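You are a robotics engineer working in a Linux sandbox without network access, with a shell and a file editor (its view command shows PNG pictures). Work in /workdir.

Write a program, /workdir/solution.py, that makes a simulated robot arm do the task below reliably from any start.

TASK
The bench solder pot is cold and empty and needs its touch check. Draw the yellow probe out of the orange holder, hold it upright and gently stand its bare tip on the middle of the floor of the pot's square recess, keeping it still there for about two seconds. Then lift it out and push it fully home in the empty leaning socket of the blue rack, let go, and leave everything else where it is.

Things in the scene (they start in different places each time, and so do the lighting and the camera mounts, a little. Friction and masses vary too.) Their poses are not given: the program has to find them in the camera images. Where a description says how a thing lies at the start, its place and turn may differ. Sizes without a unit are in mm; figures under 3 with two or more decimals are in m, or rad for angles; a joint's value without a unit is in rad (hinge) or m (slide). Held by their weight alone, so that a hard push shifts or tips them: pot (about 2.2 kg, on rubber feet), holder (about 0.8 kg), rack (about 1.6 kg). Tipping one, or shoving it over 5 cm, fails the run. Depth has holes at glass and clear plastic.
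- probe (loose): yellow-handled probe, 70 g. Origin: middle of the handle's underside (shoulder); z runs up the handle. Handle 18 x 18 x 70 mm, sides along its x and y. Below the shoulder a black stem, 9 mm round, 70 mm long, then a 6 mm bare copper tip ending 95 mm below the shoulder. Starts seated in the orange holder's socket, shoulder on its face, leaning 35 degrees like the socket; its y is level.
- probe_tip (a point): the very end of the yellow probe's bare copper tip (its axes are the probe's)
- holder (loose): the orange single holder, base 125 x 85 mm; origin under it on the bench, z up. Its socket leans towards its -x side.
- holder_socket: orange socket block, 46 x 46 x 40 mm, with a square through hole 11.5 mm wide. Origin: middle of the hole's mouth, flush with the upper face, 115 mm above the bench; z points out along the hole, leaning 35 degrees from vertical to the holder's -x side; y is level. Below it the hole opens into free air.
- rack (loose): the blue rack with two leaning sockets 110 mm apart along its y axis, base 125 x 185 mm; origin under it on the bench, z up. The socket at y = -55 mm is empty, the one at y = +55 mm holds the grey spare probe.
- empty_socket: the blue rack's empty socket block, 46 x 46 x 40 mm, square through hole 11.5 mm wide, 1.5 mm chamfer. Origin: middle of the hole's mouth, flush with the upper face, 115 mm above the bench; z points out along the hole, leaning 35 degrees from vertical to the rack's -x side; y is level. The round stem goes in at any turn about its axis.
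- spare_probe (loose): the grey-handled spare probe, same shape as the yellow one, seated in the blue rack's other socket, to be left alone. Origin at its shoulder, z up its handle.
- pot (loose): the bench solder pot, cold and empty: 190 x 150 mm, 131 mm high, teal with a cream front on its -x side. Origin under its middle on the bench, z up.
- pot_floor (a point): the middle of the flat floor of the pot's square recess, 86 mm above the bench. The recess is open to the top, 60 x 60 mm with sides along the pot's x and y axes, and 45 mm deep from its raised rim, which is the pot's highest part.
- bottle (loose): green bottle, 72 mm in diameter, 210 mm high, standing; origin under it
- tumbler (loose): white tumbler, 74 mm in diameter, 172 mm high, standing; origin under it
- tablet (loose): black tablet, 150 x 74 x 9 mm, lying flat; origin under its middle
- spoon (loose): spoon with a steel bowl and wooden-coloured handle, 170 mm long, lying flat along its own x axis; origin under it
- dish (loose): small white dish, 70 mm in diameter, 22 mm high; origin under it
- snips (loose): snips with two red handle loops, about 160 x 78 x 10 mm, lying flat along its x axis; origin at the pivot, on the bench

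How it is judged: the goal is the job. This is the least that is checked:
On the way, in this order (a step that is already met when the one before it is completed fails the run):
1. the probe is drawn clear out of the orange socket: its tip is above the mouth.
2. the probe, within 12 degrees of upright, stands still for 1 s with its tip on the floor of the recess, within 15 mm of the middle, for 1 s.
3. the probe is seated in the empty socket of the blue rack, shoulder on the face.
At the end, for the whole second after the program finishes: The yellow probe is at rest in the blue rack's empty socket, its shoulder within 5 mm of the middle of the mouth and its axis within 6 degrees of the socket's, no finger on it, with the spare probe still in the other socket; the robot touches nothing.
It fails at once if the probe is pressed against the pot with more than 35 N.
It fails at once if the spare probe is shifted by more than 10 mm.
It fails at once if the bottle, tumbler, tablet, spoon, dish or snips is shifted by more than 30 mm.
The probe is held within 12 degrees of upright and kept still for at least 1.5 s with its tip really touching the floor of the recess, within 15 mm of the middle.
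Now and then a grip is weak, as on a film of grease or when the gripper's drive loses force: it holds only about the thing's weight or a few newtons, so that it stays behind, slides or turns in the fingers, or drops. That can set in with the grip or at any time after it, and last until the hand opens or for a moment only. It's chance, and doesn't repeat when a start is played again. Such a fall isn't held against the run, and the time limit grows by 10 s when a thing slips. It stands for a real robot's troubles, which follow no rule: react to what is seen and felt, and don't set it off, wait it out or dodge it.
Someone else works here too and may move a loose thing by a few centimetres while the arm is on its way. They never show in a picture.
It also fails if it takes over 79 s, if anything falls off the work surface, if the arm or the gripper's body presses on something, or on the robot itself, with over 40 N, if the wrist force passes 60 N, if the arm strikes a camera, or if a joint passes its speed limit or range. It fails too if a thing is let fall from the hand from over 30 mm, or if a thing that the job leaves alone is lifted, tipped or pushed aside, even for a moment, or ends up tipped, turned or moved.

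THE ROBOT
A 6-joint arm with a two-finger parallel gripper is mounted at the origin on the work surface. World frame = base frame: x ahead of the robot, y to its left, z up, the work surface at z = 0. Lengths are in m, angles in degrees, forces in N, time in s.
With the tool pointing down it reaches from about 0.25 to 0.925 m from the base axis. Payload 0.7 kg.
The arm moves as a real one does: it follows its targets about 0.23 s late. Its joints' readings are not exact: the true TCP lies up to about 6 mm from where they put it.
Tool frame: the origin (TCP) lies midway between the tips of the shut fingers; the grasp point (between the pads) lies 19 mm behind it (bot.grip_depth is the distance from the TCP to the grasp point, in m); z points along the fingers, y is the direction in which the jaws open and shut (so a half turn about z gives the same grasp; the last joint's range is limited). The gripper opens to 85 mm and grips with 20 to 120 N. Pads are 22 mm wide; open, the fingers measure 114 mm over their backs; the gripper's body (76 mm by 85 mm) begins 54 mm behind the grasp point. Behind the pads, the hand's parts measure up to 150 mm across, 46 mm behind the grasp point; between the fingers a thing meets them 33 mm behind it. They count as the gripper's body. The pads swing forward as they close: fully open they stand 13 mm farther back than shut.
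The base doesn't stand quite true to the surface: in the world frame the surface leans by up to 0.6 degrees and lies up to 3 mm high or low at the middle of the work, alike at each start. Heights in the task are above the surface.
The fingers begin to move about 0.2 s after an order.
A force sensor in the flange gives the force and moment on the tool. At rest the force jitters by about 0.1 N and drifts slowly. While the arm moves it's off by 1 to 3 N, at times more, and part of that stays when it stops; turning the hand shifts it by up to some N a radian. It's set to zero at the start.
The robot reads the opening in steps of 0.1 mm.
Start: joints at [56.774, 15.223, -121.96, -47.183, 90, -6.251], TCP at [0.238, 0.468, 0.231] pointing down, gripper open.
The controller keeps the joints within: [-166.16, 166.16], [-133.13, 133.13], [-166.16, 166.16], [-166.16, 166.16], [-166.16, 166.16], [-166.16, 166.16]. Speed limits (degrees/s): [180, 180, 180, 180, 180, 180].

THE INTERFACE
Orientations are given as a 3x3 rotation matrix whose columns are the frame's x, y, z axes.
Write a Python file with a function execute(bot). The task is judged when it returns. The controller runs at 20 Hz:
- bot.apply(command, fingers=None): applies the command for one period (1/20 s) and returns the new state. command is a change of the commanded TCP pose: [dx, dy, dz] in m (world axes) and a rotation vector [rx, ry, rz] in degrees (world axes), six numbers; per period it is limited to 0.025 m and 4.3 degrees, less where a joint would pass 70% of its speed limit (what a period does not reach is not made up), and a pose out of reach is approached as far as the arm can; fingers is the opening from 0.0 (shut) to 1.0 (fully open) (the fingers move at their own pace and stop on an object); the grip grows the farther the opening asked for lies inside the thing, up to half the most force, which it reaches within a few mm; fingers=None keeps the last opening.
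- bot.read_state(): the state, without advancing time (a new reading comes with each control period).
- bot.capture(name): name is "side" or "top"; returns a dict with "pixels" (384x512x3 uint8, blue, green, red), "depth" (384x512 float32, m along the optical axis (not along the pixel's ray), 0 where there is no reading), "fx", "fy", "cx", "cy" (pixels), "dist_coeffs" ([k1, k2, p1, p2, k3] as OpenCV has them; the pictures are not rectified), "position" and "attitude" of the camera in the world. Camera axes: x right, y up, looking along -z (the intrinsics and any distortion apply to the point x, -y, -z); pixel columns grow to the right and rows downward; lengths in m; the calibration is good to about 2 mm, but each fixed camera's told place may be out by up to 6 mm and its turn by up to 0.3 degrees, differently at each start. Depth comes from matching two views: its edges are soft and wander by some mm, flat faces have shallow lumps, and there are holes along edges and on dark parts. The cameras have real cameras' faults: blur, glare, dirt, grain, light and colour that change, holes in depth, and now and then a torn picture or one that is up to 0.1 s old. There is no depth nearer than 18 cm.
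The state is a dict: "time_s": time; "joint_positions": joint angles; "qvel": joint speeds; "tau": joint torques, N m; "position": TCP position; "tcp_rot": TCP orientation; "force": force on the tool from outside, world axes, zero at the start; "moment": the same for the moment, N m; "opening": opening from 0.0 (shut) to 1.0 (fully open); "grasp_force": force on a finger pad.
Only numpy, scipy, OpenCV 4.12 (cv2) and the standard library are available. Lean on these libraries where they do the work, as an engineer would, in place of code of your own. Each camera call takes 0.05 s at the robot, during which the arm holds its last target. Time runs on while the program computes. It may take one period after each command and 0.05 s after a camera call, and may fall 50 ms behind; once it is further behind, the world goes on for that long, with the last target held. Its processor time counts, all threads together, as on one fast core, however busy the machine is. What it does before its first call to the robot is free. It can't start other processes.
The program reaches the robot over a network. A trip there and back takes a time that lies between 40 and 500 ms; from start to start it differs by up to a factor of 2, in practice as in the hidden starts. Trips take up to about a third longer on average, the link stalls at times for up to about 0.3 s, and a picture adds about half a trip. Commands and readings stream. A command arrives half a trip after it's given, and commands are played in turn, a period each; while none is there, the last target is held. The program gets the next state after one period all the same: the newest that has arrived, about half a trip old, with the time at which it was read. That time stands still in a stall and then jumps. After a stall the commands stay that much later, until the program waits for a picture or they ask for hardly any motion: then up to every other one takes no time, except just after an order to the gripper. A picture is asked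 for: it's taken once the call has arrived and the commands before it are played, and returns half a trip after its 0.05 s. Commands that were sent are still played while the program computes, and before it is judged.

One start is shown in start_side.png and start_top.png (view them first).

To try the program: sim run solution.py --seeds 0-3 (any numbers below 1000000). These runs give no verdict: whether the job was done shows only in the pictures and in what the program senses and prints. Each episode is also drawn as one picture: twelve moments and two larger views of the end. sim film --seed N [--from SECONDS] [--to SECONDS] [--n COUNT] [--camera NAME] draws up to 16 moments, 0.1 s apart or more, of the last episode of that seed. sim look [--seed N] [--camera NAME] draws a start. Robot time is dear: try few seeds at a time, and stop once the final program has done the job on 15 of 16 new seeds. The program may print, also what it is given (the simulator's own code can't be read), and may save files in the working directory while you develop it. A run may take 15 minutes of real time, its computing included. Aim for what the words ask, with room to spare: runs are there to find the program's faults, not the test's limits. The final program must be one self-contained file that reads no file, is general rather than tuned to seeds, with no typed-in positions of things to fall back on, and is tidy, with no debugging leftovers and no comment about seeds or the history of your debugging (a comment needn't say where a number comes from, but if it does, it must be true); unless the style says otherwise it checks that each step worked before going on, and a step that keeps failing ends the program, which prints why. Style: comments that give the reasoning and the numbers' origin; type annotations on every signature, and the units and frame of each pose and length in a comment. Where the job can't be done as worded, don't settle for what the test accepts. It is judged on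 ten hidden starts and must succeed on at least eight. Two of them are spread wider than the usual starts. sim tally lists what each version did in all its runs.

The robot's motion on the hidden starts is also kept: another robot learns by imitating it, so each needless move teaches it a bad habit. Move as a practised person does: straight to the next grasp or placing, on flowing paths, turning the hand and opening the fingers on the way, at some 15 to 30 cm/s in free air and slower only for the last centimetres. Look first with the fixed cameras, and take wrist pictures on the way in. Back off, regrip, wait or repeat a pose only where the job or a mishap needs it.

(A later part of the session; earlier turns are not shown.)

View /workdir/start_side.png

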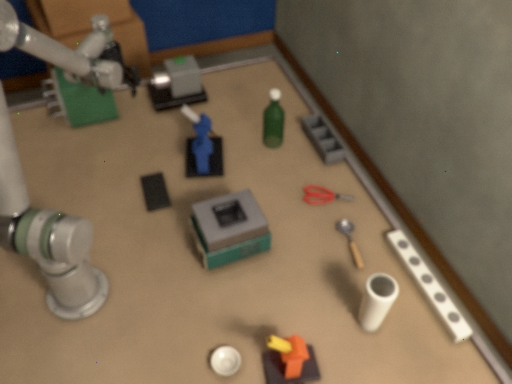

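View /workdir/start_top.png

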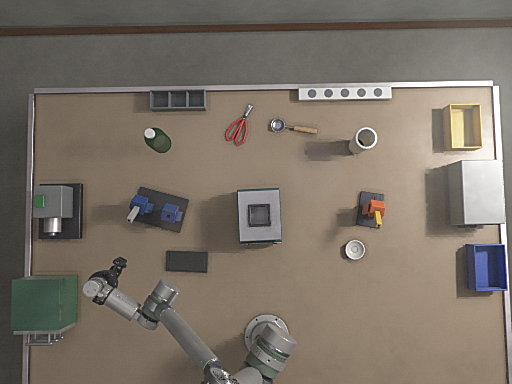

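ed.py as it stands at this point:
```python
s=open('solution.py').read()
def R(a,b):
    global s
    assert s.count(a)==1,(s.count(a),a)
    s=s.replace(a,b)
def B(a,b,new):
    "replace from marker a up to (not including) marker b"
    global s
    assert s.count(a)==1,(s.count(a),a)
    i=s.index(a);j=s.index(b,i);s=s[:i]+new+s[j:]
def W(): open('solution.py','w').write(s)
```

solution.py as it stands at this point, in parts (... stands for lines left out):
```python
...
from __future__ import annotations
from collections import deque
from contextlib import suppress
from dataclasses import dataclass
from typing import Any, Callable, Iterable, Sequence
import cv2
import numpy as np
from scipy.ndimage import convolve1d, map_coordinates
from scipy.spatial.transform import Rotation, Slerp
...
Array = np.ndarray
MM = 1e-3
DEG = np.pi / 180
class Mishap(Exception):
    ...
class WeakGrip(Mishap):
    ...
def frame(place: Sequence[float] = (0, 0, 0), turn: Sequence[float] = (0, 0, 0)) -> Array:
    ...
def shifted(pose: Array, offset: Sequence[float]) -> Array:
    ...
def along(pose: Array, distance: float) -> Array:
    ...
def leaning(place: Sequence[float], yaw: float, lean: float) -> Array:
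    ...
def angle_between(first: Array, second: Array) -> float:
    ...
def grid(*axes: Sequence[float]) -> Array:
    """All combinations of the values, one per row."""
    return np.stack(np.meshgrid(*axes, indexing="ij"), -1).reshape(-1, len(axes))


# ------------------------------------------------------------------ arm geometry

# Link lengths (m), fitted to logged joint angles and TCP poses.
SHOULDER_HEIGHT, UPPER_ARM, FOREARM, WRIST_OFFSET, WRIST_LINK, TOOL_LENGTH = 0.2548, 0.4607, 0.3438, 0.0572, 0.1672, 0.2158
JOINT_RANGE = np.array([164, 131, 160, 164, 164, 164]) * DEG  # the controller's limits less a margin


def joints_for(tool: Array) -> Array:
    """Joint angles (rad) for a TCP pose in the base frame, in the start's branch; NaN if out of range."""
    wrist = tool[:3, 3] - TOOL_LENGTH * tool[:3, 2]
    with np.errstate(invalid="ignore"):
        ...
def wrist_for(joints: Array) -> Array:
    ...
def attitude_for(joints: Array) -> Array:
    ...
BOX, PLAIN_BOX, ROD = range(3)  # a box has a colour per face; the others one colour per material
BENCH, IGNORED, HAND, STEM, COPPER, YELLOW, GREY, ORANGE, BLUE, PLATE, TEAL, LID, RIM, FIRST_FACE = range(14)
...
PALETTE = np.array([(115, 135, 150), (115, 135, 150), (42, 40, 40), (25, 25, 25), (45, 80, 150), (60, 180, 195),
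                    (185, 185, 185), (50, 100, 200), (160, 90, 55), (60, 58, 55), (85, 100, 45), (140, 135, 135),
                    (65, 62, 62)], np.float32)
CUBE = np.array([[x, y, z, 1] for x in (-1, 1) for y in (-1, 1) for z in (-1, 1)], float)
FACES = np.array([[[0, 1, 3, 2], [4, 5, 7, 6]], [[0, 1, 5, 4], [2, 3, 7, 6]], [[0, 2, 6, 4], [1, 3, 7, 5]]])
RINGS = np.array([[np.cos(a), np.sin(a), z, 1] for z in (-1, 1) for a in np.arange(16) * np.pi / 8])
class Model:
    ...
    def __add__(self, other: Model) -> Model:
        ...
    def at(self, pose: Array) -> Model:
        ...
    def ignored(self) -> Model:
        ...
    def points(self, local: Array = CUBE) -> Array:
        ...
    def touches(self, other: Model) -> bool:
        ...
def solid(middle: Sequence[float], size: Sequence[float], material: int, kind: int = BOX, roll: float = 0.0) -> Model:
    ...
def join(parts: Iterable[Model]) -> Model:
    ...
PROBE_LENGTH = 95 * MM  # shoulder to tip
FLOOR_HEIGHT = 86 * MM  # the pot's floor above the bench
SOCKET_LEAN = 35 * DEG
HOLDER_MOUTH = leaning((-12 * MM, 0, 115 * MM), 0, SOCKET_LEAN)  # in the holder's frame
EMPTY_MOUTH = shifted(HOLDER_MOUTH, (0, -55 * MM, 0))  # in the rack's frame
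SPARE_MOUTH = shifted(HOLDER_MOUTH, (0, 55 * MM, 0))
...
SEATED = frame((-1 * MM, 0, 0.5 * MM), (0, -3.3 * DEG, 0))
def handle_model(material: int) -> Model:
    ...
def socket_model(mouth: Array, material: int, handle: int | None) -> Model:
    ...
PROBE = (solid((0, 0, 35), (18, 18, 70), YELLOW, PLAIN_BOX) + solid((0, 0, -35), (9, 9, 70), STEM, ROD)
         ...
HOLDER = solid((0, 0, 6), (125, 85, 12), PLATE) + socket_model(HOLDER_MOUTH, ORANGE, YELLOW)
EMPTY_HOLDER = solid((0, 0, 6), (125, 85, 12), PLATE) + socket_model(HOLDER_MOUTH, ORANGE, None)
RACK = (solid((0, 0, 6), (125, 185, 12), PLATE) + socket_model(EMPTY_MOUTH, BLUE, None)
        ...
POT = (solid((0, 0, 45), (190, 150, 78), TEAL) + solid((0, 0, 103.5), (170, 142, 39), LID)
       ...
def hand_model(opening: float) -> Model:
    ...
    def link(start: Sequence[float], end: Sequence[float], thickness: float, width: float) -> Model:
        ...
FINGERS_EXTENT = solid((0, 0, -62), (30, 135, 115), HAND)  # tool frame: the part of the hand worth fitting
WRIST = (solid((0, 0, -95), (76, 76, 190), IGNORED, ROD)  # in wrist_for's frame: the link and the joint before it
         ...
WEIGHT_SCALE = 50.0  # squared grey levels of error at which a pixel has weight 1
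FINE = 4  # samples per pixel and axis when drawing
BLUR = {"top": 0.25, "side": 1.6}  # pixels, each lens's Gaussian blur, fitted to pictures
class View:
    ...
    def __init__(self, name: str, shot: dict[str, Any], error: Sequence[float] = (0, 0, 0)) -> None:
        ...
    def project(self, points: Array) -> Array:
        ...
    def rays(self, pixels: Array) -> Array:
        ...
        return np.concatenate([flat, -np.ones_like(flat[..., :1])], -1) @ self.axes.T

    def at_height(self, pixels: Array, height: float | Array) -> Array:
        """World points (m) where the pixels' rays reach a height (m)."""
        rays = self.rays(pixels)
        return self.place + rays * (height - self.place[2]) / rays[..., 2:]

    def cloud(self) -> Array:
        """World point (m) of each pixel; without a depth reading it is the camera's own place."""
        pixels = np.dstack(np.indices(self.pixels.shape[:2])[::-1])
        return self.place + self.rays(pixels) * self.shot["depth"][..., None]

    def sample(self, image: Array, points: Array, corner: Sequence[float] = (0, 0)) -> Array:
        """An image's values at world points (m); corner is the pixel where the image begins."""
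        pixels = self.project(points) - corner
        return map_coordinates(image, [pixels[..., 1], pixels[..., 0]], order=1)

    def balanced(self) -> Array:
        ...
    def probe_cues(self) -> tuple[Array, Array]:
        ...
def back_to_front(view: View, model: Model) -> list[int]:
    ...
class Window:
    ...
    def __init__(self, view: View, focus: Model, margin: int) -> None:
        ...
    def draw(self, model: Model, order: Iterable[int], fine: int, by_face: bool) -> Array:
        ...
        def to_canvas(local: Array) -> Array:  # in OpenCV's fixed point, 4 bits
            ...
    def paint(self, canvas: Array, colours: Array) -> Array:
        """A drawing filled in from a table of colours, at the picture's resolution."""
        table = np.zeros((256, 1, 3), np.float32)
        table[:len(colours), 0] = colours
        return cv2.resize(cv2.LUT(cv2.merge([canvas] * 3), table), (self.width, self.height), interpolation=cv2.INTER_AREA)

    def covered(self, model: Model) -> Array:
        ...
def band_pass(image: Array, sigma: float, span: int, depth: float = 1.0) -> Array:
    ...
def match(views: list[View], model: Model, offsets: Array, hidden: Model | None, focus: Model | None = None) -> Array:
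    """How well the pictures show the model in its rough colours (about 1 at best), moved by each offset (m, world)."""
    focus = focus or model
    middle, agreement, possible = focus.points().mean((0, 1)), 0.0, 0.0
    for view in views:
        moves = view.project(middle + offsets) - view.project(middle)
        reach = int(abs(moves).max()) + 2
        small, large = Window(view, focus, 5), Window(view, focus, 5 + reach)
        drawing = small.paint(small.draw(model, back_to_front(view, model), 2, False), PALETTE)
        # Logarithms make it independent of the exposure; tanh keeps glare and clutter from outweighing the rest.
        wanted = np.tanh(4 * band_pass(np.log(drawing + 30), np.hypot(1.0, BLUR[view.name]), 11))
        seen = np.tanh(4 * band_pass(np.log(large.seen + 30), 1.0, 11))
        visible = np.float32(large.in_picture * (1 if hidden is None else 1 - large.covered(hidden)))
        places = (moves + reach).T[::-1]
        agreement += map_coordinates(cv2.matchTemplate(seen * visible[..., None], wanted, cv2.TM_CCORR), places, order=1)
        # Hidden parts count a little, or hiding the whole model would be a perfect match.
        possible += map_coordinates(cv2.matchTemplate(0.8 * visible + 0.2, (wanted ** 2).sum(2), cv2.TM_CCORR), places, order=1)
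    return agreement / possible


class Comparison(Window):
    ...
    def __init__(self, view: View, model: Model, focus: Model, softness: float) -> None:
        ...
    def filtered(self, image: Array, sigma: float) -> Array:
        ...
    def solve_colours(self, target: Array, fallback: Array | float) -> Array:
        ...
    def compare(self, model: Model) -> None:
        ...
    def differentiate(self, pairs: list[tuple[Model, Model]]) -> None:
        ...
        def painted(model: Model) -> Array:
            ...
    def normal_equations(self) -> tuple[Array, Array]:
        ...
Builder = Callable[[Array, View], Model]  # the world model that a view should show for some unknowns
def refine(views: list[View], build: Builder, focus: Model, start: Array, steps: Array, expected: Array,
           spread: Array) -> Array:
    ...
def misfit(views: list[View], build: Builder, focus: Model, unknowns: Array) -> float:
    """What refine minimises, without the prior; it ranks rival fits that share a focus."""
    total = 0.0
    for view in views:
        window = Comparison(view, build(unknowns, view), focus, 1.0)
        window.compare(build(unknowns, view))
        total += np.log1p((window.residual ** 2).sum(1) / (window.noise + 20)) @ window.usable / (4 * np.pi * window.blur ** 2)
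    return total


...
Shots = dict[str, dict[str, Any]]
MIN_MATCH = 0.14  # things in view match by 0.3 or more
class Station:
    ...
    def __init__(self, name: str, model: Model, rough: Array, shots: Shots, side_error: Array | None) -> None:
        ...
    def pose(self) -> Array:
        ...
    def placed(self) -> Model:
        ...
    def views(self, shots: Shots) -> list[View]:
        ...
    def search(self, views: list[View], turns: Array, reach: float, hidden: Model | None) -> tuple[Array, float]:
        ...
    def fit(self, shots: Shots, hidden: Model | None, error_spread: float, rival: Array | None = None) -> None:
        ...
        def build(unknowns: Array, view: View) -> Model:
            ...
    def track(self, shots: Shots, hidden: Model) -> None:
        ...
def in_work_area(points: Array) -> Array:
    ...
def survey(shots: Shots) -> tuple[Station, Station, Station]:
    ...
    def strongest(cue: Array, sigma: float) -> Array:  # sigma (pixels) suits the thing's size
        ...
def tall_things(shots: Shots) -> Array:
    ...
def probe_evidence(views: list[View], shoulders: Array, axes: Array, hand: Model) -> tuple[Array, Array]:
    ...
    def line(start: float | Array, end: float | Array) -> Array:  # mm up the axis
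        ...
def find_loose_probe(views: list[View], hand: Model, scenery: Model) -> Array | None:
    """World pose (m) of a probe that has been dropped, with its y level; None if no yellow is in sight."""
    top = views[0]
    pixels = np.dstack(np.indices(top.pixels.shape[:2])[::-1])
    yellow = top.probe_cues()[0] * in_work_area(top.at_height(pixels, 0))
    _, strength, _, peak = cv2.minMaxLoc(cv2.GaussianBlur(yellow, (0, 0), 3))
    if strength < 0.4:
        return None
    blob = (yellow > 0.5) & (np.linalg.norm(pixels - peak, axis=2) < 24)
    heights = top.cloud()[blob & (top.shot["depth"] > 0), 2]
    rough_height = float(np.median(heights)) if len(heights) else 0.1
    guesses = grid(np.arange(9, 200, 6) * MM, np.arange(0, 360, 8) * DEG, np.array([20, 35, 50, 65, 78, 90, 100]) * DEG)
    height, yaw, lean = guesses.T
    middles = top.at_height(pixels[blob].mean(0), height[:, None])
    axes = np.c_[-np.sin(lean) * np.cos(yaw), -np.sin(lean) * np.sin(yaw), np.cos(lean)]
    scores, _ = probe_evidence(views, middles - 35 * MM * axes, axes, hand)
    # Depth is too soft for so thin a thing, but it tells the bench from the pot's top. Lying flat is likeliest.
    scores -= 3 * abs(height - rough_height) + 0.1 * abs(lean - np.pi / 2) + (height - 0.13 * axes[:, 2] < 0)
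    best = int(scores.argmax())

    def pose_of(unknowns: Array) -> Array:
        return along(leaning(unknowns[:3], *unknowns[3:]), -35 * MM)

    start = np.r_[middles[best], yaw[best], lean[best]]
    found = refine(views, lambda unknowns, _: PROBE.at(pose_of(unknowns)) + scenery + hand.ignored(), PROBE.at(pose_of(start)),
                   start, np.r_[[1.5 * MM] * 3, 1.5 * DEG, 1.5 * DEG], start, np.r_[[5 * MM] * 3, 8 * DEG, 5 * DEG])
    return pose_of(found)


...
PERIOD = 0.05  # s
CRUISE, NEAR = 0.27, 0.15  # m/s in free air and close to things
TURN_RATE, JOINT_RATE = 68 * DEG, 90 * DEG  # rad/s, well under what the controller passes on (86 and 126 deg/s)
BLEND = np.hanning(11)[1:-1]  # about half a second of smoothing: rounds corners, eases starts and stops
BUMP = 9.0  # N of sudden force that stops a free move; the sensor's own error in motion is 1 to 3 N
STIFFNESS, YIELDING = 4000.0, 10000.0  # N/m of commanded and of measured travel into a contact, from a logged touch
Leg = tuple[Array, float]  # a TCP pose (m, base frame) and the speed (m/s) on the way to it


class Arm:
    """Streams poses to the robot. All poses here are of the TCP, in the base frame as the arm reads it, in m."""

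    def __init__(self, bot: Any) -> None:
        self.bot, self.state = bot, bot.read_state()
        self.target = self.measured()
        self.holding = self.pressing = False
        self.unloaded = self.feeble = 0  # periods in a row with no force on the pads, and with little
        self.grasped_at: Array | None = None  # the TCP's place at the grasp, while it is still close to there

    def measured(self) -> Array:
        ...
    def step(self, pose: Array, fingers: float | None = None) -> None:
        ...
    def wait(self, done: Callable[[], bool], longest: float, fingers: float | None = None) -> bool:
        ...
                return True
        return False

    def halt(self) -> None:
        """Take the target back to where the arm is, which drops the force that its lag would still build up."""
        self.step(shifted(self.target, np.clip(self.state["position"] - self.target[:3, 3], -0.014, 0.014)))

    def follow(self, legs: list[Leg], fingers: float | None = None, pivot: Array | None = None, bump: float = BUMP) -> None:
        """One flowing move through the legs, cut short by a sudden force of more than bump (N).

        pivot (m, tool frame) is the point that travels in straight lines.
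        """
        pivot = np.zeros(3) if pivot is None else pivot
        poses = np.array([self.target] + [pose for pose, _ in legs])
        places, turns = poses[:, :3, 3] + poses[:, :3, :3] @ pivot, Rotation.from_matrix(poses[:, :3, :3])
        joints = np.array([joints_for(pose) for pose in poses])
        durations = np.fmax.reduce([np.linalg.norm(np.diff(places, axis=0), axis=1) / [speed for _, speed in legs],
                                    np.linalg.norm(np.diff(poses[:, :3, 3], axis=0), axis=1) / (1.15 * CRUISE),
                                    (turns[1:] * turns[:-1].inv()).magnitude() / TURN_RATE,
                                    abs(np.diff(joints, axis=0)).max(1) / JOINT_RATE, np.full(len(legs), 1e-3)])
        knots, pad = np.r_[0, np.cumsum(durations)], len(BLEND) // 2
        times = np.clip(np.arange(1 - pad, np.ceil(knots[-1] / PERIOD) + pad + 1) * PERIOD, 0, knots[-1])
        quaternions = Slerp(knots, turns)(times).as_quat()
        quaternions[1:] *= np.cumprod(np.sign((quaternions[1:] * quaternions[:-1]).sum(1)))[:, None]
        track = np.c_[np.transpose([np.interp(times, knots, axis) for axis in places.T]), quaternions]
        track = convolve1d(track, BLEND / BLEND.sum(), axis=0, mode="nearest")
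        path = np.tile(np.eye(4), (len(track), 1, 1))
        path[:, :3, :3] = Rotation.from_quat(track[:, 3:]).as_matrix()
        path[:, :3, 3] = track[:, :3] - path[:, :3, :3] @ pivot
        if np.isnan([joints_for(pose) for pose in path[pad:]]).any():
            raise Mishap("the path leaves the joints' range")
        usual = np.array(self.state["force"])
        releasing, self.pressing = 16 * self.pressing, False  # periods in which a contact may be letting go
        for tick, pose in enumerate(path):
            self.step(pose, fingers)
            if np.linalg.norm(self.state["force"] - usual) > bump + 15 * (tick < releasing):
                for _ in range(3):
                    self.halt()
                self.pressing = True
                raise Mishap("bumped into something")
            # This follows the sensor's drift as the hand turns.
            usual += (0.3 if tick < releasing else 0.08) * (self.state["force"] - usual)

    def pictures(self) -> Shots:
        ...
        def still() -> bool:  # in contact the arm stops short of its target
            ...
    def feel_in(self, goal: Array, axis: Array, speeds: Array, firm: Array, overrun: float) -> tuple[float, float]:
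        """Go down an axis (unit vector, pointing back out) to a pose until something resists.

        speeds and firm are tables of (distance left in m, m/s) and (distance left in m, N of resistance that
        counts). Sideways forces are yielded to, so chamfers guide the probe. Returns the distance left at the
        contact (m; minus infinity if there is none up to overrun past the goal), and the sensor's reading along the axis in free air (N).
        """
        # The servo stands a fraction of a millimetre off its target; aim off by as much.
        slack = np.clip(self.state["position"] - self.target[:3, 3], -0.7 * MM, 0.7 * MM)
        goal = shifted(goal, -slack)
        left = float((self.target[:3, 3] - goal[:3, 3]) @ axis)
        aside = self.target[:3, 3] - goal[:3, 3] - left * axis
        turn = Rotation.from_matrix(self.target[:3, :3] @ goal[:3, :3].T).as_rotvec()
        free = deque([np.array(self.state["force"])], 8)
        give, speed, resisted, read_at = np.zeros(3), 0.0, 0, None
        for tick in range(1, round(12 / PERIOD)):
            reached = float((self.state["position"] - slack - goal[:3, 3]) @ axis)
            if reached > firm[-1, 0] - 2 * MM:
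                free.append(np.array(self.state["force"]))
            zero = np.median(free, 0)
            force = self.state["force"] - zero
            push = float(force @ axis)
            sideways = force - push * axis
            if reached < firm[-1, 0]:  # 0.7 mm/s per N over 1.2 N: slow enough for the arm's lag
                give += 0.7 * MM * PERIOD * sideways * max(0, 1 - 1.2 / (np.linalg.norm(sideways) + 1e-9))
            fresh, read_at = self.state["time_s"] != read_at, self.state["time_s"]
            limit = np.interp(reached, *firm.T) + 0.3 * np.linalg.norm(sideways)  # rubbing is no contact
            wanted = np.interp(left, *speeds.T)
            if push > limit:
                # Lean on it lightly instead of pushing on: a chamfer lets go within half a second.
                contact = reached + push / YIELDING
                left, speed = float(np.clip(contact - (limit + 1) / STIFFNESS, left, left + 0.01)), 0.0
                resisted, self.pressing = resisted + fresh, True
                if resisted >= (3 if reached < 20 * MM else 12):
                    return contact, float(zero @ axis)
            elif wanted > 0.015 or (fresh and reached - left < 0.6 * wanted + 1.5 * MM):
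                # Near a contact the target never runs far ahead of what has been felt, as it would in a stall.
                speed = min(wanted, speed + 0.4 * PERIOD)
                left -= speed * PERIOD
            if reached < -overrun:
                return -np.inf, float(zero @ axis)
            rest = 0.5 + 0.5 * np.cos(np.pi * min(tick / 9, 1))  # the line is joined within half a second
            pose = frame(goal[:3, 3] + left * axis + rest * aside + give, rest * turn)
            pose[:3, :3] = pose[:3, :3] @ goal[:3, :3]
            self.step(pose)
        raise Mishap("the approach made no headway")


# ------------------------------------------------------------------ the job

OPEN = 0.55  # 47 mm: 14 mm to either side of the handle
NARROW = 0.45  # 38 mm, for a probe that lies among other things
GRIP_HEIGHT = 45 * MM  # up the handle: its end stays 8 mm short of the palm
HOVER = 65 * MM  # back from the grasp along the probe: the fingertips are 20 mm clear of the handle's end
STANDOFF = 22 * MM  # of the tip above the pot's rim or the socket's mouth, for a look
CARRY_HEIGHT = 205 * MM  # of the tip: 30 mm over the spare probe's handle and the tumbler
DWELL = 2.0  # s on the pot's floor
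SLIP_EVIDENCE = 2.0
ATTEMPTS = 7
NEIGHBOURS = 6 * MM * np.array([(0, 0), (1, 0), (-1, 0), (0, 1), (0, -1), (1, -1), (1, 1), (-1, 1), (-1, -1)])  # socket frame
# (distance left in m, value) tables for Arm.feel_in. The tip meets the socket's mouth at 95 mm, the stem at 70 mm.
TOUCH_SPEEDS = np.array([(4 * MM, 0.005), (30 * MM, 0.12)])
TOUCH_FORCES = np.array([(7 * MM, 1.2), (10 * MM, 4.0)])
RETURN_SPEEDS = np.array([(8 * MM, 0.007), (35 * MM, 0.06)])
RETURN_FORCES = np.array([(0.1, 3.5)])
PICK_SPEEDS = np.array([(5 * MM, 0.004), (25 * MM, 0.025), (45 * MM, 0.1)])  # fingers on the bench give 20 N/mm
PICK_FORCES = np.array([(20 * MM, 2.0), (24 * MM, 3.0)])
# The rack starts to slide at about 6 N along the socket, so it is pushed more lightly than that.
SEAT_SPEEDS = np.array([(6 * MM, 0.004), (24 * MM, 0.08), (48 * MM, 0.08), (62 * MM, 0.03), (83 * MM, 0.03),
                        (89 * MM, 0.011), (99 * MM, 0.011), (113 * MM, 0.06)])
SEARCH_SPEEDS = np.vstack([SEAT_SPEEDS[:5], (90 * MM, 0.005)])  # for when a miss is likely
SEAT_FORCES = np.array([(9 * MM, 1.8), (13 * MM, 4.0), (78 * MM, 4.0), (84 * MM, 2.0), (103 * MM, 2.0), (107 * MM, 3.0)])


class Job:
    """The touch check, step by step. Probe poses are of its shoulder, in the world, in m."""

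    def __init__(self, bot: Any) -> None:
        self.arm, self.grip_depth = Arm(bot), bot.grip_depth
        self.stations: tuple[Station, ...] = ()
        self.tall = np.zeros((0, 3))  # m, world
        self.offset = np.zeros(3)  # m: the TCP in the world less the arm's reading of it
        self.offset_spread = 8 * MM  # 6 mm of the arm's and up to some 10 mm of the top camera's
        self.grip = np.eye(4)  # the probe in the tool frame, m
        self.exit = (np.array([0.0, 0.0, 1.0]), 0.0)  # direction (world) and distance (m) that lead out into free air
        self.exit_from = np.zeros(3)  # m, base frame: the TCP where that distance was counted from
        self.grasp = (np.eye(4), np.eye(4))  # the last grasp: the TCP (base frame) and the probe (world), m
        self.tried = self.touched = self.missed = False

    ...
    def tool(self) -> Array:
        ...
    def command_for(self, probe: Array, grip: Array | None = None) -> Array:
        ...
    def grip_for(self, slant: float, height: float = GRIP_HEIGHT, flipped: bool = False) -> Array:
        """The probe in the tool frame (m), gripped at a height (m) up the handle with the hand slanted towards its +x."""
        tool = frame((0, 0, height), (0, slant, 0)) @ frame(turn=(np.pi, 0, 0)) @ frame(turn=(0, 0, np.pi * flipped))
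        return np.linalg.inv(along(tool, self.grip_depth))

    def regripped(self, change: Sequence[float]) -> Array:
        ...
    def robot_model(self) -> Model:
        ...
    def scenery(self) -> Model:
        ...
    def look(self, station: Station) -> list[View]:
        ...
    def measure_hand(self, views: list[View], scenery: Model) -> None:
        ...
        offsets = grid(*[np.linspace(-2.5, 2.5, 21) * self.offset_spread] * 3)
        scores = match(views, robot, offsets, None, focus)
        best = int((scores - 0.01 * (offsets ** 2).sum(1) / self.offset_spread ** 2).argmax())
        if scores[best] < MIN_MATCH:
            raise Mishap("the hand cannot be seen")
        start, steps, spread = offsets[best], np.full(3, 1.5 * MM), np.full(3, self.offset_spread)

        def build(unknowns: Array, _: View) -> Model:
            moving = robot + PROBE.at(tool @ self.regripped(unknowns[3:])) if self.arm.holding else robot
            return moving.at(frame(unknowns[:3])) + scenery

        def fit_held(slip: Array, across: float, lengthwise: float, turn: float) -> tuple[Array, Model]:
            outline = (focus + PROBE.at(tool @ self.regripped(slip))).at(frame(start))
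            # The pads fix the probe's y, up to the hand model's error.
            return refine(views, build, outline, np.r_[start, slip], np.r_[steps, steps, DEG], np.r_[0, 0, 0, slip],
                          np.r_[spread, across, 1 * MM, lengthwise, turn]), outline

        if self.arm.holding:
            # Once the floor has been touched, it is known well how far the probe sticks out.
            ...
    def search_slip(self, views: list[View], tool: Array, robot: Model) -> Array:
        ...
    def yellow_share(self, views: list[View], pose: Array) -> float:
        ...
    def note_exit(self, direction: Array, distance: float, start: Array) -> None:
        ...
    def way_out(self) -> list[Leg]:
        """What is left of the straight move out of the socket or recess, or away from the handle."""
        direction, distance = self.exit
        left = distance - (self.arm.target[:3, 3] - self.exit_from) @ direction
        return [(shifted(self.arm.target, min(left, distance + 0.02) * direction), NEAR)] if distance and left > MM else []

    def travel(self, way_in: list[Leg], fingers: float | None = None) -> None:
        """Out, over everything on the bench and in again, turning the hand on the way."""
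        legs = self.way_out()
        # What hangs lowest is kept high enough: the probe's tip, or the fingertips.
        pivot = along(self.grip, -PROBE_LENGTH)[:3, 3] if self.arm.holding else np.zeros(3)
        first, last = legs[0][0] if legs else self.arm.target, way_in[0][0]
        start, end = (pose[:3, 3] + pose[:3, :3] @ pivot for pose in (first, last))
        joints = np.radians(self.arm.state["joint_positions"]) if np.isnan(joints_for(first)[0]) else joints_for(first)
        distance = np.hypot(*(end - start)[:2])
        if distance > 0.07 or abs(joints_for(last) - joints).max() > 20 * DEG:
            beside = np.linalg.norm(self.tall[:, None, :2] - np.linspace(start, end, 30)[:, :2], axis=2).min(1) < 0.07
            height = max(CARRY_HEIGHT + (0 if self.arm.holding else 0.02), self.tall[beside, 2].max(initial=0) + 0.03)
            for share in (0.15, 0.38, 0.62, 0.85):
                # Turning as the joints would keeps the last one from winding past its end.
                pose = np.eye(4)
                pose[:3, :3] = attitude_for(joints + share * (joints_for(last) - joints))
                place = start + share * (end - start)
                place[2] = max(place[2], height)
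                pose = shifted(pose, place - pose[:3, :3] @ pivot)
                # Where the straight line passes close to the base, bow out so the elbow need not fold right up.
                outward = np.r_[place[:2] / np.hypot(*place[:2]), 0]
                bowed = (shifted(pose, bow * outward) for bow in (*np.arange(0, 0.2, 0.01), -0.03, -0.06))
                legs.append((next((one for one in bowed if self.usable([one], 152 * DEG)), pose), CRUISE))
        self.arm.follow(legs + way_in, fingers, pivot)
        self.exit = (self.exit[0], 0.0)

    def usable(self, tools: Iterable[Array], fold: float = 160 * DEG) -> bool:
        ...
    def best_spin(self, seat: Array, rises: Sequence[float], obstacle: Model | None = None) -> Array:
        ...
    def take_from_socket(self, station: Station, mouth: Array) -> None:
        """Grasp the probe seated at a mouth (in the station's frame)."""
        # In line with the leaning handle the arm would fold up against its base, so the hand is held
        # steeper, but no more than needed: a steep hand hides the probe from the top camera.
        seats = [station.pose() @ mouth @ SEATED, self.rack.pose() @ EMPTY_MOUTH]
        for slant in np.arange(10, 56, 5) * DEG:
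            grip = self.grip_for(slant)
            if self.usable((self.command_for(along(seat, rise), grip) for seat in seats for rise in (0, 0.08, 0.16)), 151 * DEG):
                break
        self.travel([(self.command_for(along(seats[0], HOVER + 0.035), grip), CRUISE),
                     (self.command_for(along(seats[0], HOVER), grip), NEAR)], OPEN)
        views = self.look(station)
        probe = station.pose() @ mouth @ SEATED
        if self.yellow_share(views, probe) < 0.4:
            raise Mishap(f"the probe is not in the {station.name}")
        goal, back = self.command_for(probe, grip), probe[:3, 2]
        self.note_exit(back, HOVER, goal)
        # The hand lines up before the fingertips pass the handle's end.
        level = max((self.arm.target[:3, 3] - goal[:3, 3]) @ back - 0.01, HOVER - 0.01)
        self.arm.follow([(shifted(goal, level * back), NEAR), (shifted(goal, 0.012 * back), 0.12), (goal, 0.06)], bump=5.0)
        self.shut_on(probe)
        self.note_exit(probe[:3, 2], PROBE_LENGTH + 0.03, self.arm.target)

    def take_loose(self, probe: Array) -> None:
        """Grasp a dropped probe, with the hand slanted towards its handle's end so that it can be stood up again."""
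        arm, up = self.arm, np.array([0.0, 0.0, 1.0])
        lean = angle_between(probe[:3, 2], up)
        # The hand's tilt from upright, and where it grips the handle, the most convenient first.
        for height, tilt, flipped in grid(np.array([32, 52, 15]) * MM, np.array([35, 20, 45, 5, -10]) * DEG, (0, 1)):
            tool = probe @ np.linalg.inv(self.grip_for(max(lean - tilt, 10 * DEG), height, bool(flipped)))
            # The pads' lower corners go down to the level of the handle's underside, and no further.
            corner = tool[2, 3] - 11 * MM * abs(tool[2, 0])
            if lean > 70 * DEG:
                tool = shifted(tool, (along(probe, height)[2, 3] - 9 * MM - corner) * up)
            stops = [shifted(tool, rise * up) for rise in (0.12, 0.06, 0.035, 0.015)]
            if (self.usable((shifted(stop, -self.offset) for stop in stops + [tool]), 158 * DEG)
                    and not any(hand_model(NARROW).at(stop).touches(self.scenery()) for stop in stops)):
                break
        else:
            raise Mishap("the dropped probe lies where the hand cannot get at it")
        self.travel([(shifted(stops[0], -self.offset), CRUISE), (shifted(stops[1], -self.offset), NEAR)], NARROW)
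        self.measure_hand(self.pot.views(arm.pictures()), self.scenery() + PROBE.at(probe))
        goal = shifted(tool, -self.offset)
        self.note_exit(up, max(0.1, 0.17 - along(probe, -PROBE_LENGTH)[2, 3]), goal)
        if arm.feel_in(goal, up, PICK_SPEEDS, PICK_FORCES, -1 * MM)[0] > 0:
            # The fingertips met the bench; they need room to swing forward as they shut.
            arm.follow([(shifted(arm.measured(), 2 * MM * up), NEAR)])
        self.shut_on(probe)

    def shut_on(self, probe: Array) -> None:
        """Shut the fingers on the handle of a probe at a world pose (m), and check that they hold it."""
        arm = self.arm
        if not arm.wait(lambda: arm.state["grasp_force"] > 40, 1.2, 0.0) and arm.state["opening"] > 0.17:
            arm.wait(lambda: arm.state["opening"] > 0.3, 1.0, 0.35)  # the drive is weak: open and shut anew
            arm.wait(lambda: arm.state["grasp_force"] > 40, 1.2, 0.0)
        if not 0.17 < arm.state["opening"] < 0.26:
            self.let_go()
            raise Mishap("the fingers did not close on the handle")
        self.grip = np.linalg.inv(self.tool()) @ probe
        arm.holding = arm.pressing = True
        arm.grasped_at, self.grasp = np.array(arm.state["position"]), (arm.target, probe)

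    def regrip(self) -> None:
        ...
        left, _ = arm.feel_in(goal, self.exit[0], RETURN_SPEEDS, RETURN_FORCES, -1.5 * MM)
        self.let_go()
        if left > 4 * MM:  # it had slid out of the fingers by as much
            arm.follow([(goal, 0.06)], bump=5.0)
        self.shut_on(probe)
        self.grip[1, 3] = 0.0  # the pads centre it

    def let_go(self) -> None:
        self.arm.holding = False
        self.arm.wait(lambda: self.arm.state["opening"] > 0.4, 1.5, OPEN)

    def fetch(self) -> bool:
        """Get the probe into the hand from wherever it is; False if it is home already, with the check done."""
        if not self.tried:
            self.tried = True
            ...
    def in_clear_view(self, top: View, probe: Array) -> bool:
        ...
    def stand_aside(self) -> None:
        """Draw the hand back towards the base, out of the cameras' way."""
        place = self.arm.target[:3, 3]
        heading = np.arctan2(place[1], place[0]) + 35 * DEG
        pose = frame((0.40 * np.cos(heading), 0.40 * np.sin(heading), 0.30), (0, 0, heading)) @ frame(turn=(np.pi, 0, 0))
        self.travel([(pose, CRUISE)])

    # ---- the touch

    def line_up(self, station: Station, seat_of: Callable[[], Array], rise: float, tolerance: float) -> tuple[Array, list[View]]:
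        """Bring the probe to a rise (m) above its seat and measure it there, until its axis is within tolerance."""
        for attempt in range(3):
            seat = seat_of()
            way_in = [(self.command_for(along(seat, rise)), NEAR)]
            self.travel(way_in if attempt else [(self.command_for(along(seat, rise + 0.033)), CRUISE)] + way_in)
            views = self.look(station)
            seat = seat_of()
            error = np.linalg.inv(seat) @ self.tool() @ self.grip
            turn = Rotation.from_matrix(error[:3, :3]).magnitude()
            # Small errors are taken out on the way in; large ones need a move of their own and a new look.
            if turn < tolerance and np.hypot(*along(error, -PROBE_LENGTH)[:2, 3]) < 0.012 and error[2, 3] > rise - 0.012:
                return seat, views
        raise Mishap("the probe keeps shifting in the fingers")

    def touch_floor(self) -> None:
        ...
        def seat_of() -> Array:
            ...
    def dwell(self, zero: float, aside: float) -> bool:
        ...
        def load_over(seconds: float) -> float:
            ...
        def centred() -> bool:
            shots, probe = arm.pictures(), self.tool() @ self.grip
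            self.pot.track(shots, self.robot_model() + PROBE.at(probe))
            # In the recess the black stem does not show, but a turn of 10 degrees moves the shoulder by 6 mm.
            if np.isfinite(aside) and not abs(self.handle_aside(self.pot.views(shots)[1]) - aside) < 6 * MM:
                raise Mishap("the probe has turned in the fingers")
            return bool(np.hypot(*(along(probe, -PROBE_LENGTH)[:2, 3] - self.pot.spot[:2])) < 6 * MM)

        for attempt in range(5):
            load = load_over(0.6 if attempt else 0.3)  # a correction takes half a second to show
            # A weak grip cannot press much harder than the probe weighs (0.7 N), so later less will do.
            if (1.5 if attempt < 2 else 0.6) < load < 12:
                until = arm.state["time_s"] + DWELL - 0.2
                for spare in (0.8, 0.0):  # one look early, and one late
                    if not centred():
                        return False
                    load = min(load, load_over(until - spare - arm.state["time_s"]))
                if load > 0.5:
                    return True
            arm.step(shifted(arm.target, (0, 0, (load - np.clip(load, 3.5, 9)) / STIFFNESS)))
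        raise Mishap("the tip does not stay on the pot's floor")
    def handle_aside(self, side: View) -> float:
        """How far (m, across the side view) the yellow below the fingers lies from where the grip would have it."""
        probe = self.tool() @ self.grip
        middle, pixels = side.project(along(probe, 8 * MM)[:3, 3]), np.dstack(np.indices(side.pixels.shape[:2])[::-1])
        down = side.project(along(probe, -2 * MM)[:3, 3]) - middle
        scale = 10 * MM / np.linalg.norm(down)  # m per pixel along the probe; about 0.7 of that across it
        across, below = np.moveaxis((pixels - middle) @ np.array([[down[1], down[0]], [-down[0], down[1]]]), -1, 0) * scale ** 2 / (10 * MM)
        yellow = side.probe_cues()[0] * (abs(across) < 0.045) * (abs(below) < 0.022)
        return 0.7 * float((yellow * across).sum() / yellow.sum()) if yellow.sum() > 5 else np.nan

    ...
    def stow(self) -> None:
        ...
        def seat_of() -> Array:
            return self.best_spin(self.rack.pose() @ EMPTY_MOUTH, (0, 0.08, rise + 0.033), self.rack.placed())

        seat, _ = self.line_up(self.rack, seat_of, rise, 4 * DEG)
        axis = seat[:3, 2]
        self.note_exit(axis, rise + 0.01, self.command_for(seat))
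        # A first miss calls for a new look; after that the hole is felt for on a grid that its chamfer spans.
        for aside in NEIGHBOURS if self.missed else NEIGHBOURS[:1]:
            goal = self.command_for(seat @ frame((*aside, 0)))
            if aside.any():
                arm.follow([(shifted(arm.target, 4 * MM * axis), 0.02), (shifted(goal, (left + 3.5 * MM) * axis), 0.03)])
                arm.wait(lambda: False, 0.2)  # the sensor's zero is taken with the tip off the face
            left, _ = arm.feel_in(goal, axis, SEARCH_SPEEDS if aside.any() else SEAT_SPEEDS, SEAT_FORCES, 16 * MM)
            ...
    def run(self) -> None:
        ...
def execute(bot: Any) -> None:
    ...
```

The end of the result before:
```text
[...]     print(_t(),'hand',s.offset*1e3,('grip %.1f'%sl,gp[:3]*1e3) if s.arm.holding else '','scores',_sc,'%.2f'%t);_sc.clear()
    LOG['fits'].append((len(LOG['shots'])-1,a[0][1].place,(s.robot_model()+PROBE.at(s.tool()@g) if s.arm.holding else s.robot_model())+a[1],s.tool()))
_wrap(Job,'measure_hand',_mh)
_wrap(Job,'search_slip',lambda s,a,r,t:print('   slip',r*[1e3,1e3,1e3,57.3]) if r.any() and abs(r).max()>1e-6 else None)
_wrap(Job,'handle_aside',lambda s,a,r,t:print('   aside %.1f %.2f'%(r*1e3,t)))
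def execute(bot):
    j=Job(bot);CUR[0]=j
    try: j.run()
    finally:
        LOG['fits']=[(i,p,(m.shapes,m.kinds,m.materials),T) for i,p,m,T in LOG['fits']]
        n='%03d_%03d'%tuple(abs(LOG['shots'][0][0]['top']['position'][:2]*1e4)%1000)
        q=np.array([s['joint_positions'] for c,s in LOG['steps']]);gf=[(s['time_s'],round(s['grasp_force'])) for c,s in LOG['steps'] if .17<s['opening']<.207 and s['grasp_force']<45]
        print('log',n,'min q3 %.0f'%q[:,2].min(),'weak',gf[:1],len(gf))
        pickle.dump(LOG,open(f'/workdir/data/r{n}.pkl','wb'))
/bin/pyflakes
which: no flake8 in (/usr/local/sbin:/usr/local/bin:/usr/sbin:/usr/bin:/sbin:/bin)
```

```bash
cd /workdir && cp solution.py sol_before_tidy.py && cat > e.py <<'EOF'
import ed
from ed import *
R('''        self.shut_on(probe)
        self.grip[1, 3] = 0.0  # the pads centre it
''','''        self.shut_on(probe)
''')
R('''        self.grip = np.linalg.inv(self.tool()) @ probe
''','''        self.grip = np.linalg.inv(self.tool()) @ probe
        self.grip[1, 3] = 0.0  # the pads centre it
''')
B('''        middle, pixels = side.project(along(probe, 8''','''        yellow = side.probe_cues()[0] * (abs(across)''','''        middle = side.project(along(probe, 8 * MM)[:3, 3])
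        down = side.project(along(probe, -2 * MM)[:3, 3]) - middle  # 10 mm of the probe, in pixels
        length = np.linalg.norm(down)
        # Scaled to m along the probe; the camera looks down on it, so across it they are about 0.7 of that.
        places = (side.grid() - middle) * 10 * MM / length
        across, below = places @ (down[1], -down[0]) / length, places @ down / length
''')
R('''    def cloud(self) -> Array:
        """World point (m) of each pixel; without a depth reading it is the camera's own place."""
        pixels = np.dstack(np.indices(self.pixels.shape[:2])[::-1])
        return self.place + self.rays(pixels) * self.shot["depth"][..., None]
''','''    def coordinates(self) -> Array:
        """Each pixel's own (column, row)."""
        return np.dstack(np.indices(self.pixels.shape[:2])[::-1])

    def cloud(self) -> Array:
        """World point (m) of each pixel; without a depth reading it is the camera's own place."""
        return self.place + self.rays(self.coordinates()) * self.shot["depth"][..., None]
''')
R("side.grid()","side.coordinates()")
R("    pixels = np.dstack(np.indices(top.pixels.shape[:2])[::-1])\n","    pixels = top.coordinates()\n")
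R('''SHOULDER_HEIGHT, UPPER_ARM, FOREARM, WRIST_OFFSET, WRIST_LINK, TOOL_LENGTH = 0.2548, 0.4607, 0.3438, 0.0572, 0.1672, 0.2158
''','''SHOULDER_HEIGHT, UPPER_ARM, FOREARM = 0.2548, 0.4607, 0.3438
WRIST_OFFSET, WRIST_LINK, TOOL_LENGTH = 0.0572, 0.1672, 0.2158
''')
R('''        return cv2.resize(cv2.LUT(cv2.merge([canvas] * 3), table), (self.width, self.height), interpolation=cv2.INTER_AREA)
''','''        filled = cv2.LUT(cv2.merge([canvas] * 3), table)
        return cv2.resize(filled, (self.width, self.height), interpolation=cv2.INTER_AREA)
''')
B('''        agreement += map_coordinates(''','''    return agreement / possible''','''        agreed = cv2.matchTemplate(seen * visible[..., None], wanted, cv2.TM_CCORR)
        # Hidden parts count a little, or hiding the whole model would be a perfect match.
        at_best = cv2.matchTemplate(0.8 * visible + 0.2, (wanted ** 2).sum(2), cv2.TM_CCORR)
        agreement += map_coordinates(agreed, places, order=1)
        possible += map_coordinates(at_best, places, order=1)
''')
R('''        total += np.log1p((window.residual ** 2).sum(1) / (window.noise + 20)) @ window.usable / (4 * np.pi * window.blur ** 2)
''','''        costs = np.log1p((window.residual ** 2).sum(1) / (window.noise + 20))
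        total += costs @ window.usable / (4 * np.pi * window.blur ** 2)
''')
B('''    start = np.r_[middles[best]''','''    return pose_of(found)''','''    def build(unknowns: Array, _: View) -> Model:
        return PROBE.at(pose_of(unknowns)) + scenery + hand.ignored()

    start = np.r_[middles[best], yaw[best], lean[best]]  # the handle's middle (m, world), its yaw and its lean
    steps, spread = np.r_[[1.5 * MM] * 3, 1.5 * DEG, 1.5 * DEG], np.r_[[5 * MM] * 3, 8 * DEG, 5 * DEG]
    found = refine(views, build, PROBE.at(pose_of(start)), start, steps, start, spread)
''')
R('''    def follow(self, legs: list[Leg], fingers: float | None = None, pivot: Array | None = None, bump: float = BUMP) -> None:''',
'''    def follow(self, legs: list[Leg], fingers: float | None = None, pivot: Array | None = None,
               bump: float = BUMP) -> None:''')
R('''        contact (m; minus infinity if there is none up to overrun past the goal), and the sensor's reading along the axis in free air (N).
''','''        contact (m; minus infinity if there is none up to overrun past the goal), and the sensor's reading
        along the axis in free air (N).
''')
R('''SLIP_EVIDENCE = 2.0
ATTEMPTS = 7
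NEIGHBOURS = 6 * MM * np.array([(0, 0), (1, 0), (-1, 0), (0, 1), (0, -1), (1, -1), (1, 1), (-1, 1), (-1, -1)])  # socket frame
''','''SLIP_EVIDENCE = 2.0  # how much lower the misfit of a slipped probe must be before the slip is believed
ATTEMPTS = 7  # mishaps in all; each costs some 5 to 20 s, so more would hardly fit the time limit
# m, socket frame: the 6 mm tip finds the 11.5 mm hole and its chamfer from 4 mm away, so this leaves hardly a gap.
NEIGHBOURS = 6 * MM * np.array([(0, 0), (1, 0), (-1, 0), (0, 1), (0, -1), (1, -1), (1, 1), (-1, 1), (-1, -1)])
''')
R('''# (distance left in m, value) tables for Arm.feel_in. The tip meets the socket's mouth at 95 mm, the stem at 70 mm.
''','''# Tables for Arm.feel_in: (distance left in m, m/s or N). The tip meets the socket's mouth at 95 mm, the stem at 70 mm.
''')
R('''(89 * MM, 0.011), (99 * MM, 0.011), (113 * MM, 0.06)])''','''(89 * MM, 0.011), (99 * MM, 0.011), (113 * MM, 0.06)])''')
R('''SEAT_FORCES = np.array([(9 * MM, 1.8), (13 * MM, 4.0), (78 * MM, 4.0), (84 * MM, 2.0), (103 * MM, 2.0), (107 * MM, 3.0)])''',
'''SEAT_FORCES = np.array([(9 * MM, 1.8), (13 * MM, 4.0), (78 * MM, 4.0), (84 * MM, 2.0), (103 * MM, 2.0),
                        (107 * MM, 3.0)])''')
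R('''    def __init__(self, bot: Any) -> None:
        self.arm, self.grip_depth''','''    holder: Station
    pot: Station
    rack: Station

    def __init__(self, bot: Any) -> None:
        self.arm, self.grip_depth''')
R('''        """The probe in the tool frame (m), gripped at a height (m) up the handle with the hand slanted towards its +x."""''',
'''        """The probe in the tool frame (m), gripped at a height (m) up the handle, the hand slanted towards its +x."""''')
R('''        return [(shifted(self.arm.target, min(left, distance + 0.02) * direction), NEAR)] if distance and left > MM else []
''','''        if distance == 0 or left <= MM:
            return []
        return [(shifted(self.arm.target, min(left, distance + 0.02) * direction), NEAR)]
''')
R('''        joints = np.radians(self.arm.state["joint_positions"]) if''','''        if not self.usable([last]):
            raise Mishap("the arm cannot reach there")
        joints = np.radians(self.arm.state["joint_positions"]) if''')
R('''            if self.usable((self.command_for(along(seat, rise), grip) for seat in seats for rise in (0, 0.08, 0.16)), 151 * DEG):
''','''            stops = [self.command_for(along(seat, rise), grip) for seat in seats for rise in (0, 0.08, 0.16)]
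            if self.usable(stops, 151 * DEG):
''')
R('''        self.arm.follow([(shifted(goal, level * back), NEAR), (shifted(goal, 0.012 * back), 0.12), (goal, 0.06)], bump=5.0)
''','''        way_in = [(shifted(goal, level * back), NEAR), (shifted(goal, 0.012 * back), 0.12), (goal, 0.06)]
        self.arm.follow(way_in, bump=5.0)
''')
R('''        pose = frame((0.40 * np.cos(heading), 0.40 * np.sin(heading), 0.30), (0, 0, heading)) @ frame(turn=(np.pi, 0, 0))
''','''        pose = frame(turn=(0, 0, heading)) @ frame((0.40, 0, 0.30), (np.pi, 0, 0))  # base frame, pointing down
''')
R('''    def line_up(self, station: Station, seat_of: Callable[[], Array], rise: float, tolerance: float) -> tuple[Array, list[View]]:
        """Bring the probe to a rise (m) above its seat and measure it there, until its axis is within tolerance."""''',
'''    def line_up(self, station: Station, seat_of: Callable[[], Array], rise: float,
                tolerance: float) -> tuple[Array, list[View]]:
        """Bring the probe to a rise (m) above its seat (world) and look, until it is turned by under tolerance."""''')
R('''            if turn < tolerance and np.hypot(*along(error, -PROBE_LENGTH)[:2, 3]) < 0.012 and error[2, 3] > rise - 0.012:
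''','''            tip_aside = np.hypot(*along(error, -PROBE_LENGTH)[:2, 3])
            if turn < tolerance and tip_aside < 0.012 and error[2, 3] > rise - 0.012:
''')
R('''                arm.follow([(shifted(arm.target, 4 * MM * axis), 0.02), (shifted(goal, (left + 3.5 * MM) * axis), 0.03)])
                arm.wait(lambda: False, 0.2)  # the sensor's zero is taken with the tip off the face
''','''                over_face = shifted(goal, (left + 3.5 * MM) * axis)
                arm.follow([(shifted(arm.target, 4 * MM * axis), 0.02), (over_face, 0.03)])
                for _ in range(4):  # the arm's lag: the sensor's zero is taken with the tip off the face
                    arm.step(arm.target)
''')
R('''    def let_go(self) -> None:
''','''    def let_go(self) -> None:
        """Open the fingers until they are well clear of the handle."""
''')
R('''        self.tried = self.touched = self.missed = False
''','''        self.tried = self.touched = self.missed = False  # the first grasp; the pot's floor; the rack's hole
''')
R('''                if load > 0.5:
                    return True
''','''                if load > 0.5:
                    print(f"The tip stood on the pot's floor with {load:.1f} N or more.")
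                    return True
''')
W()
EOF
python3 e.py && pyflakes solution.py; awk 'length>120{print FNR": "$0}' solution.py; grep -n print solution.py
python3 - <<'EOF'
import ast
t=ast.parse(open('/workdir/solution.py').read())
for n in ast.walk(t):
    if isinstance(n,ast.FunctionDef):
        if n.returns is None or any(a.annotation is None and a.arg!='self' for a in n.args.args): print('untyped',n.name)
import re
src=open('/workdir/solution.py').read()
for name in set(re.findall(r'\b[A-Z][A-Z_]{2,}\b',src))|{n.name for n in ast.walk(t) if isinstance(n,ast.FunctionDef)}:
    if len(re.findall(r'\b'+name+r'\b',src))<2: print('once',name)
EOF
```

```text
solution.py:1235:44: undefined name 'left'
1202:                    print(f"The tip stood on the pot's floor with {load:.1f} N or more.")
1270:                print("Done: the pot's floor was touched and the probe is home in the rack.")
1273:                print(f"At {self.arm.state['time_s']:.1f} s: {mishap}.")
1275:        print(f"Giving up after {ATTEMPTS} mishaps, as {last}.")
once MORPH_CLOSE
once execute
once LUT
once MORPH_OPEN
once __add__
once BENCH
once INTER_AREA
```

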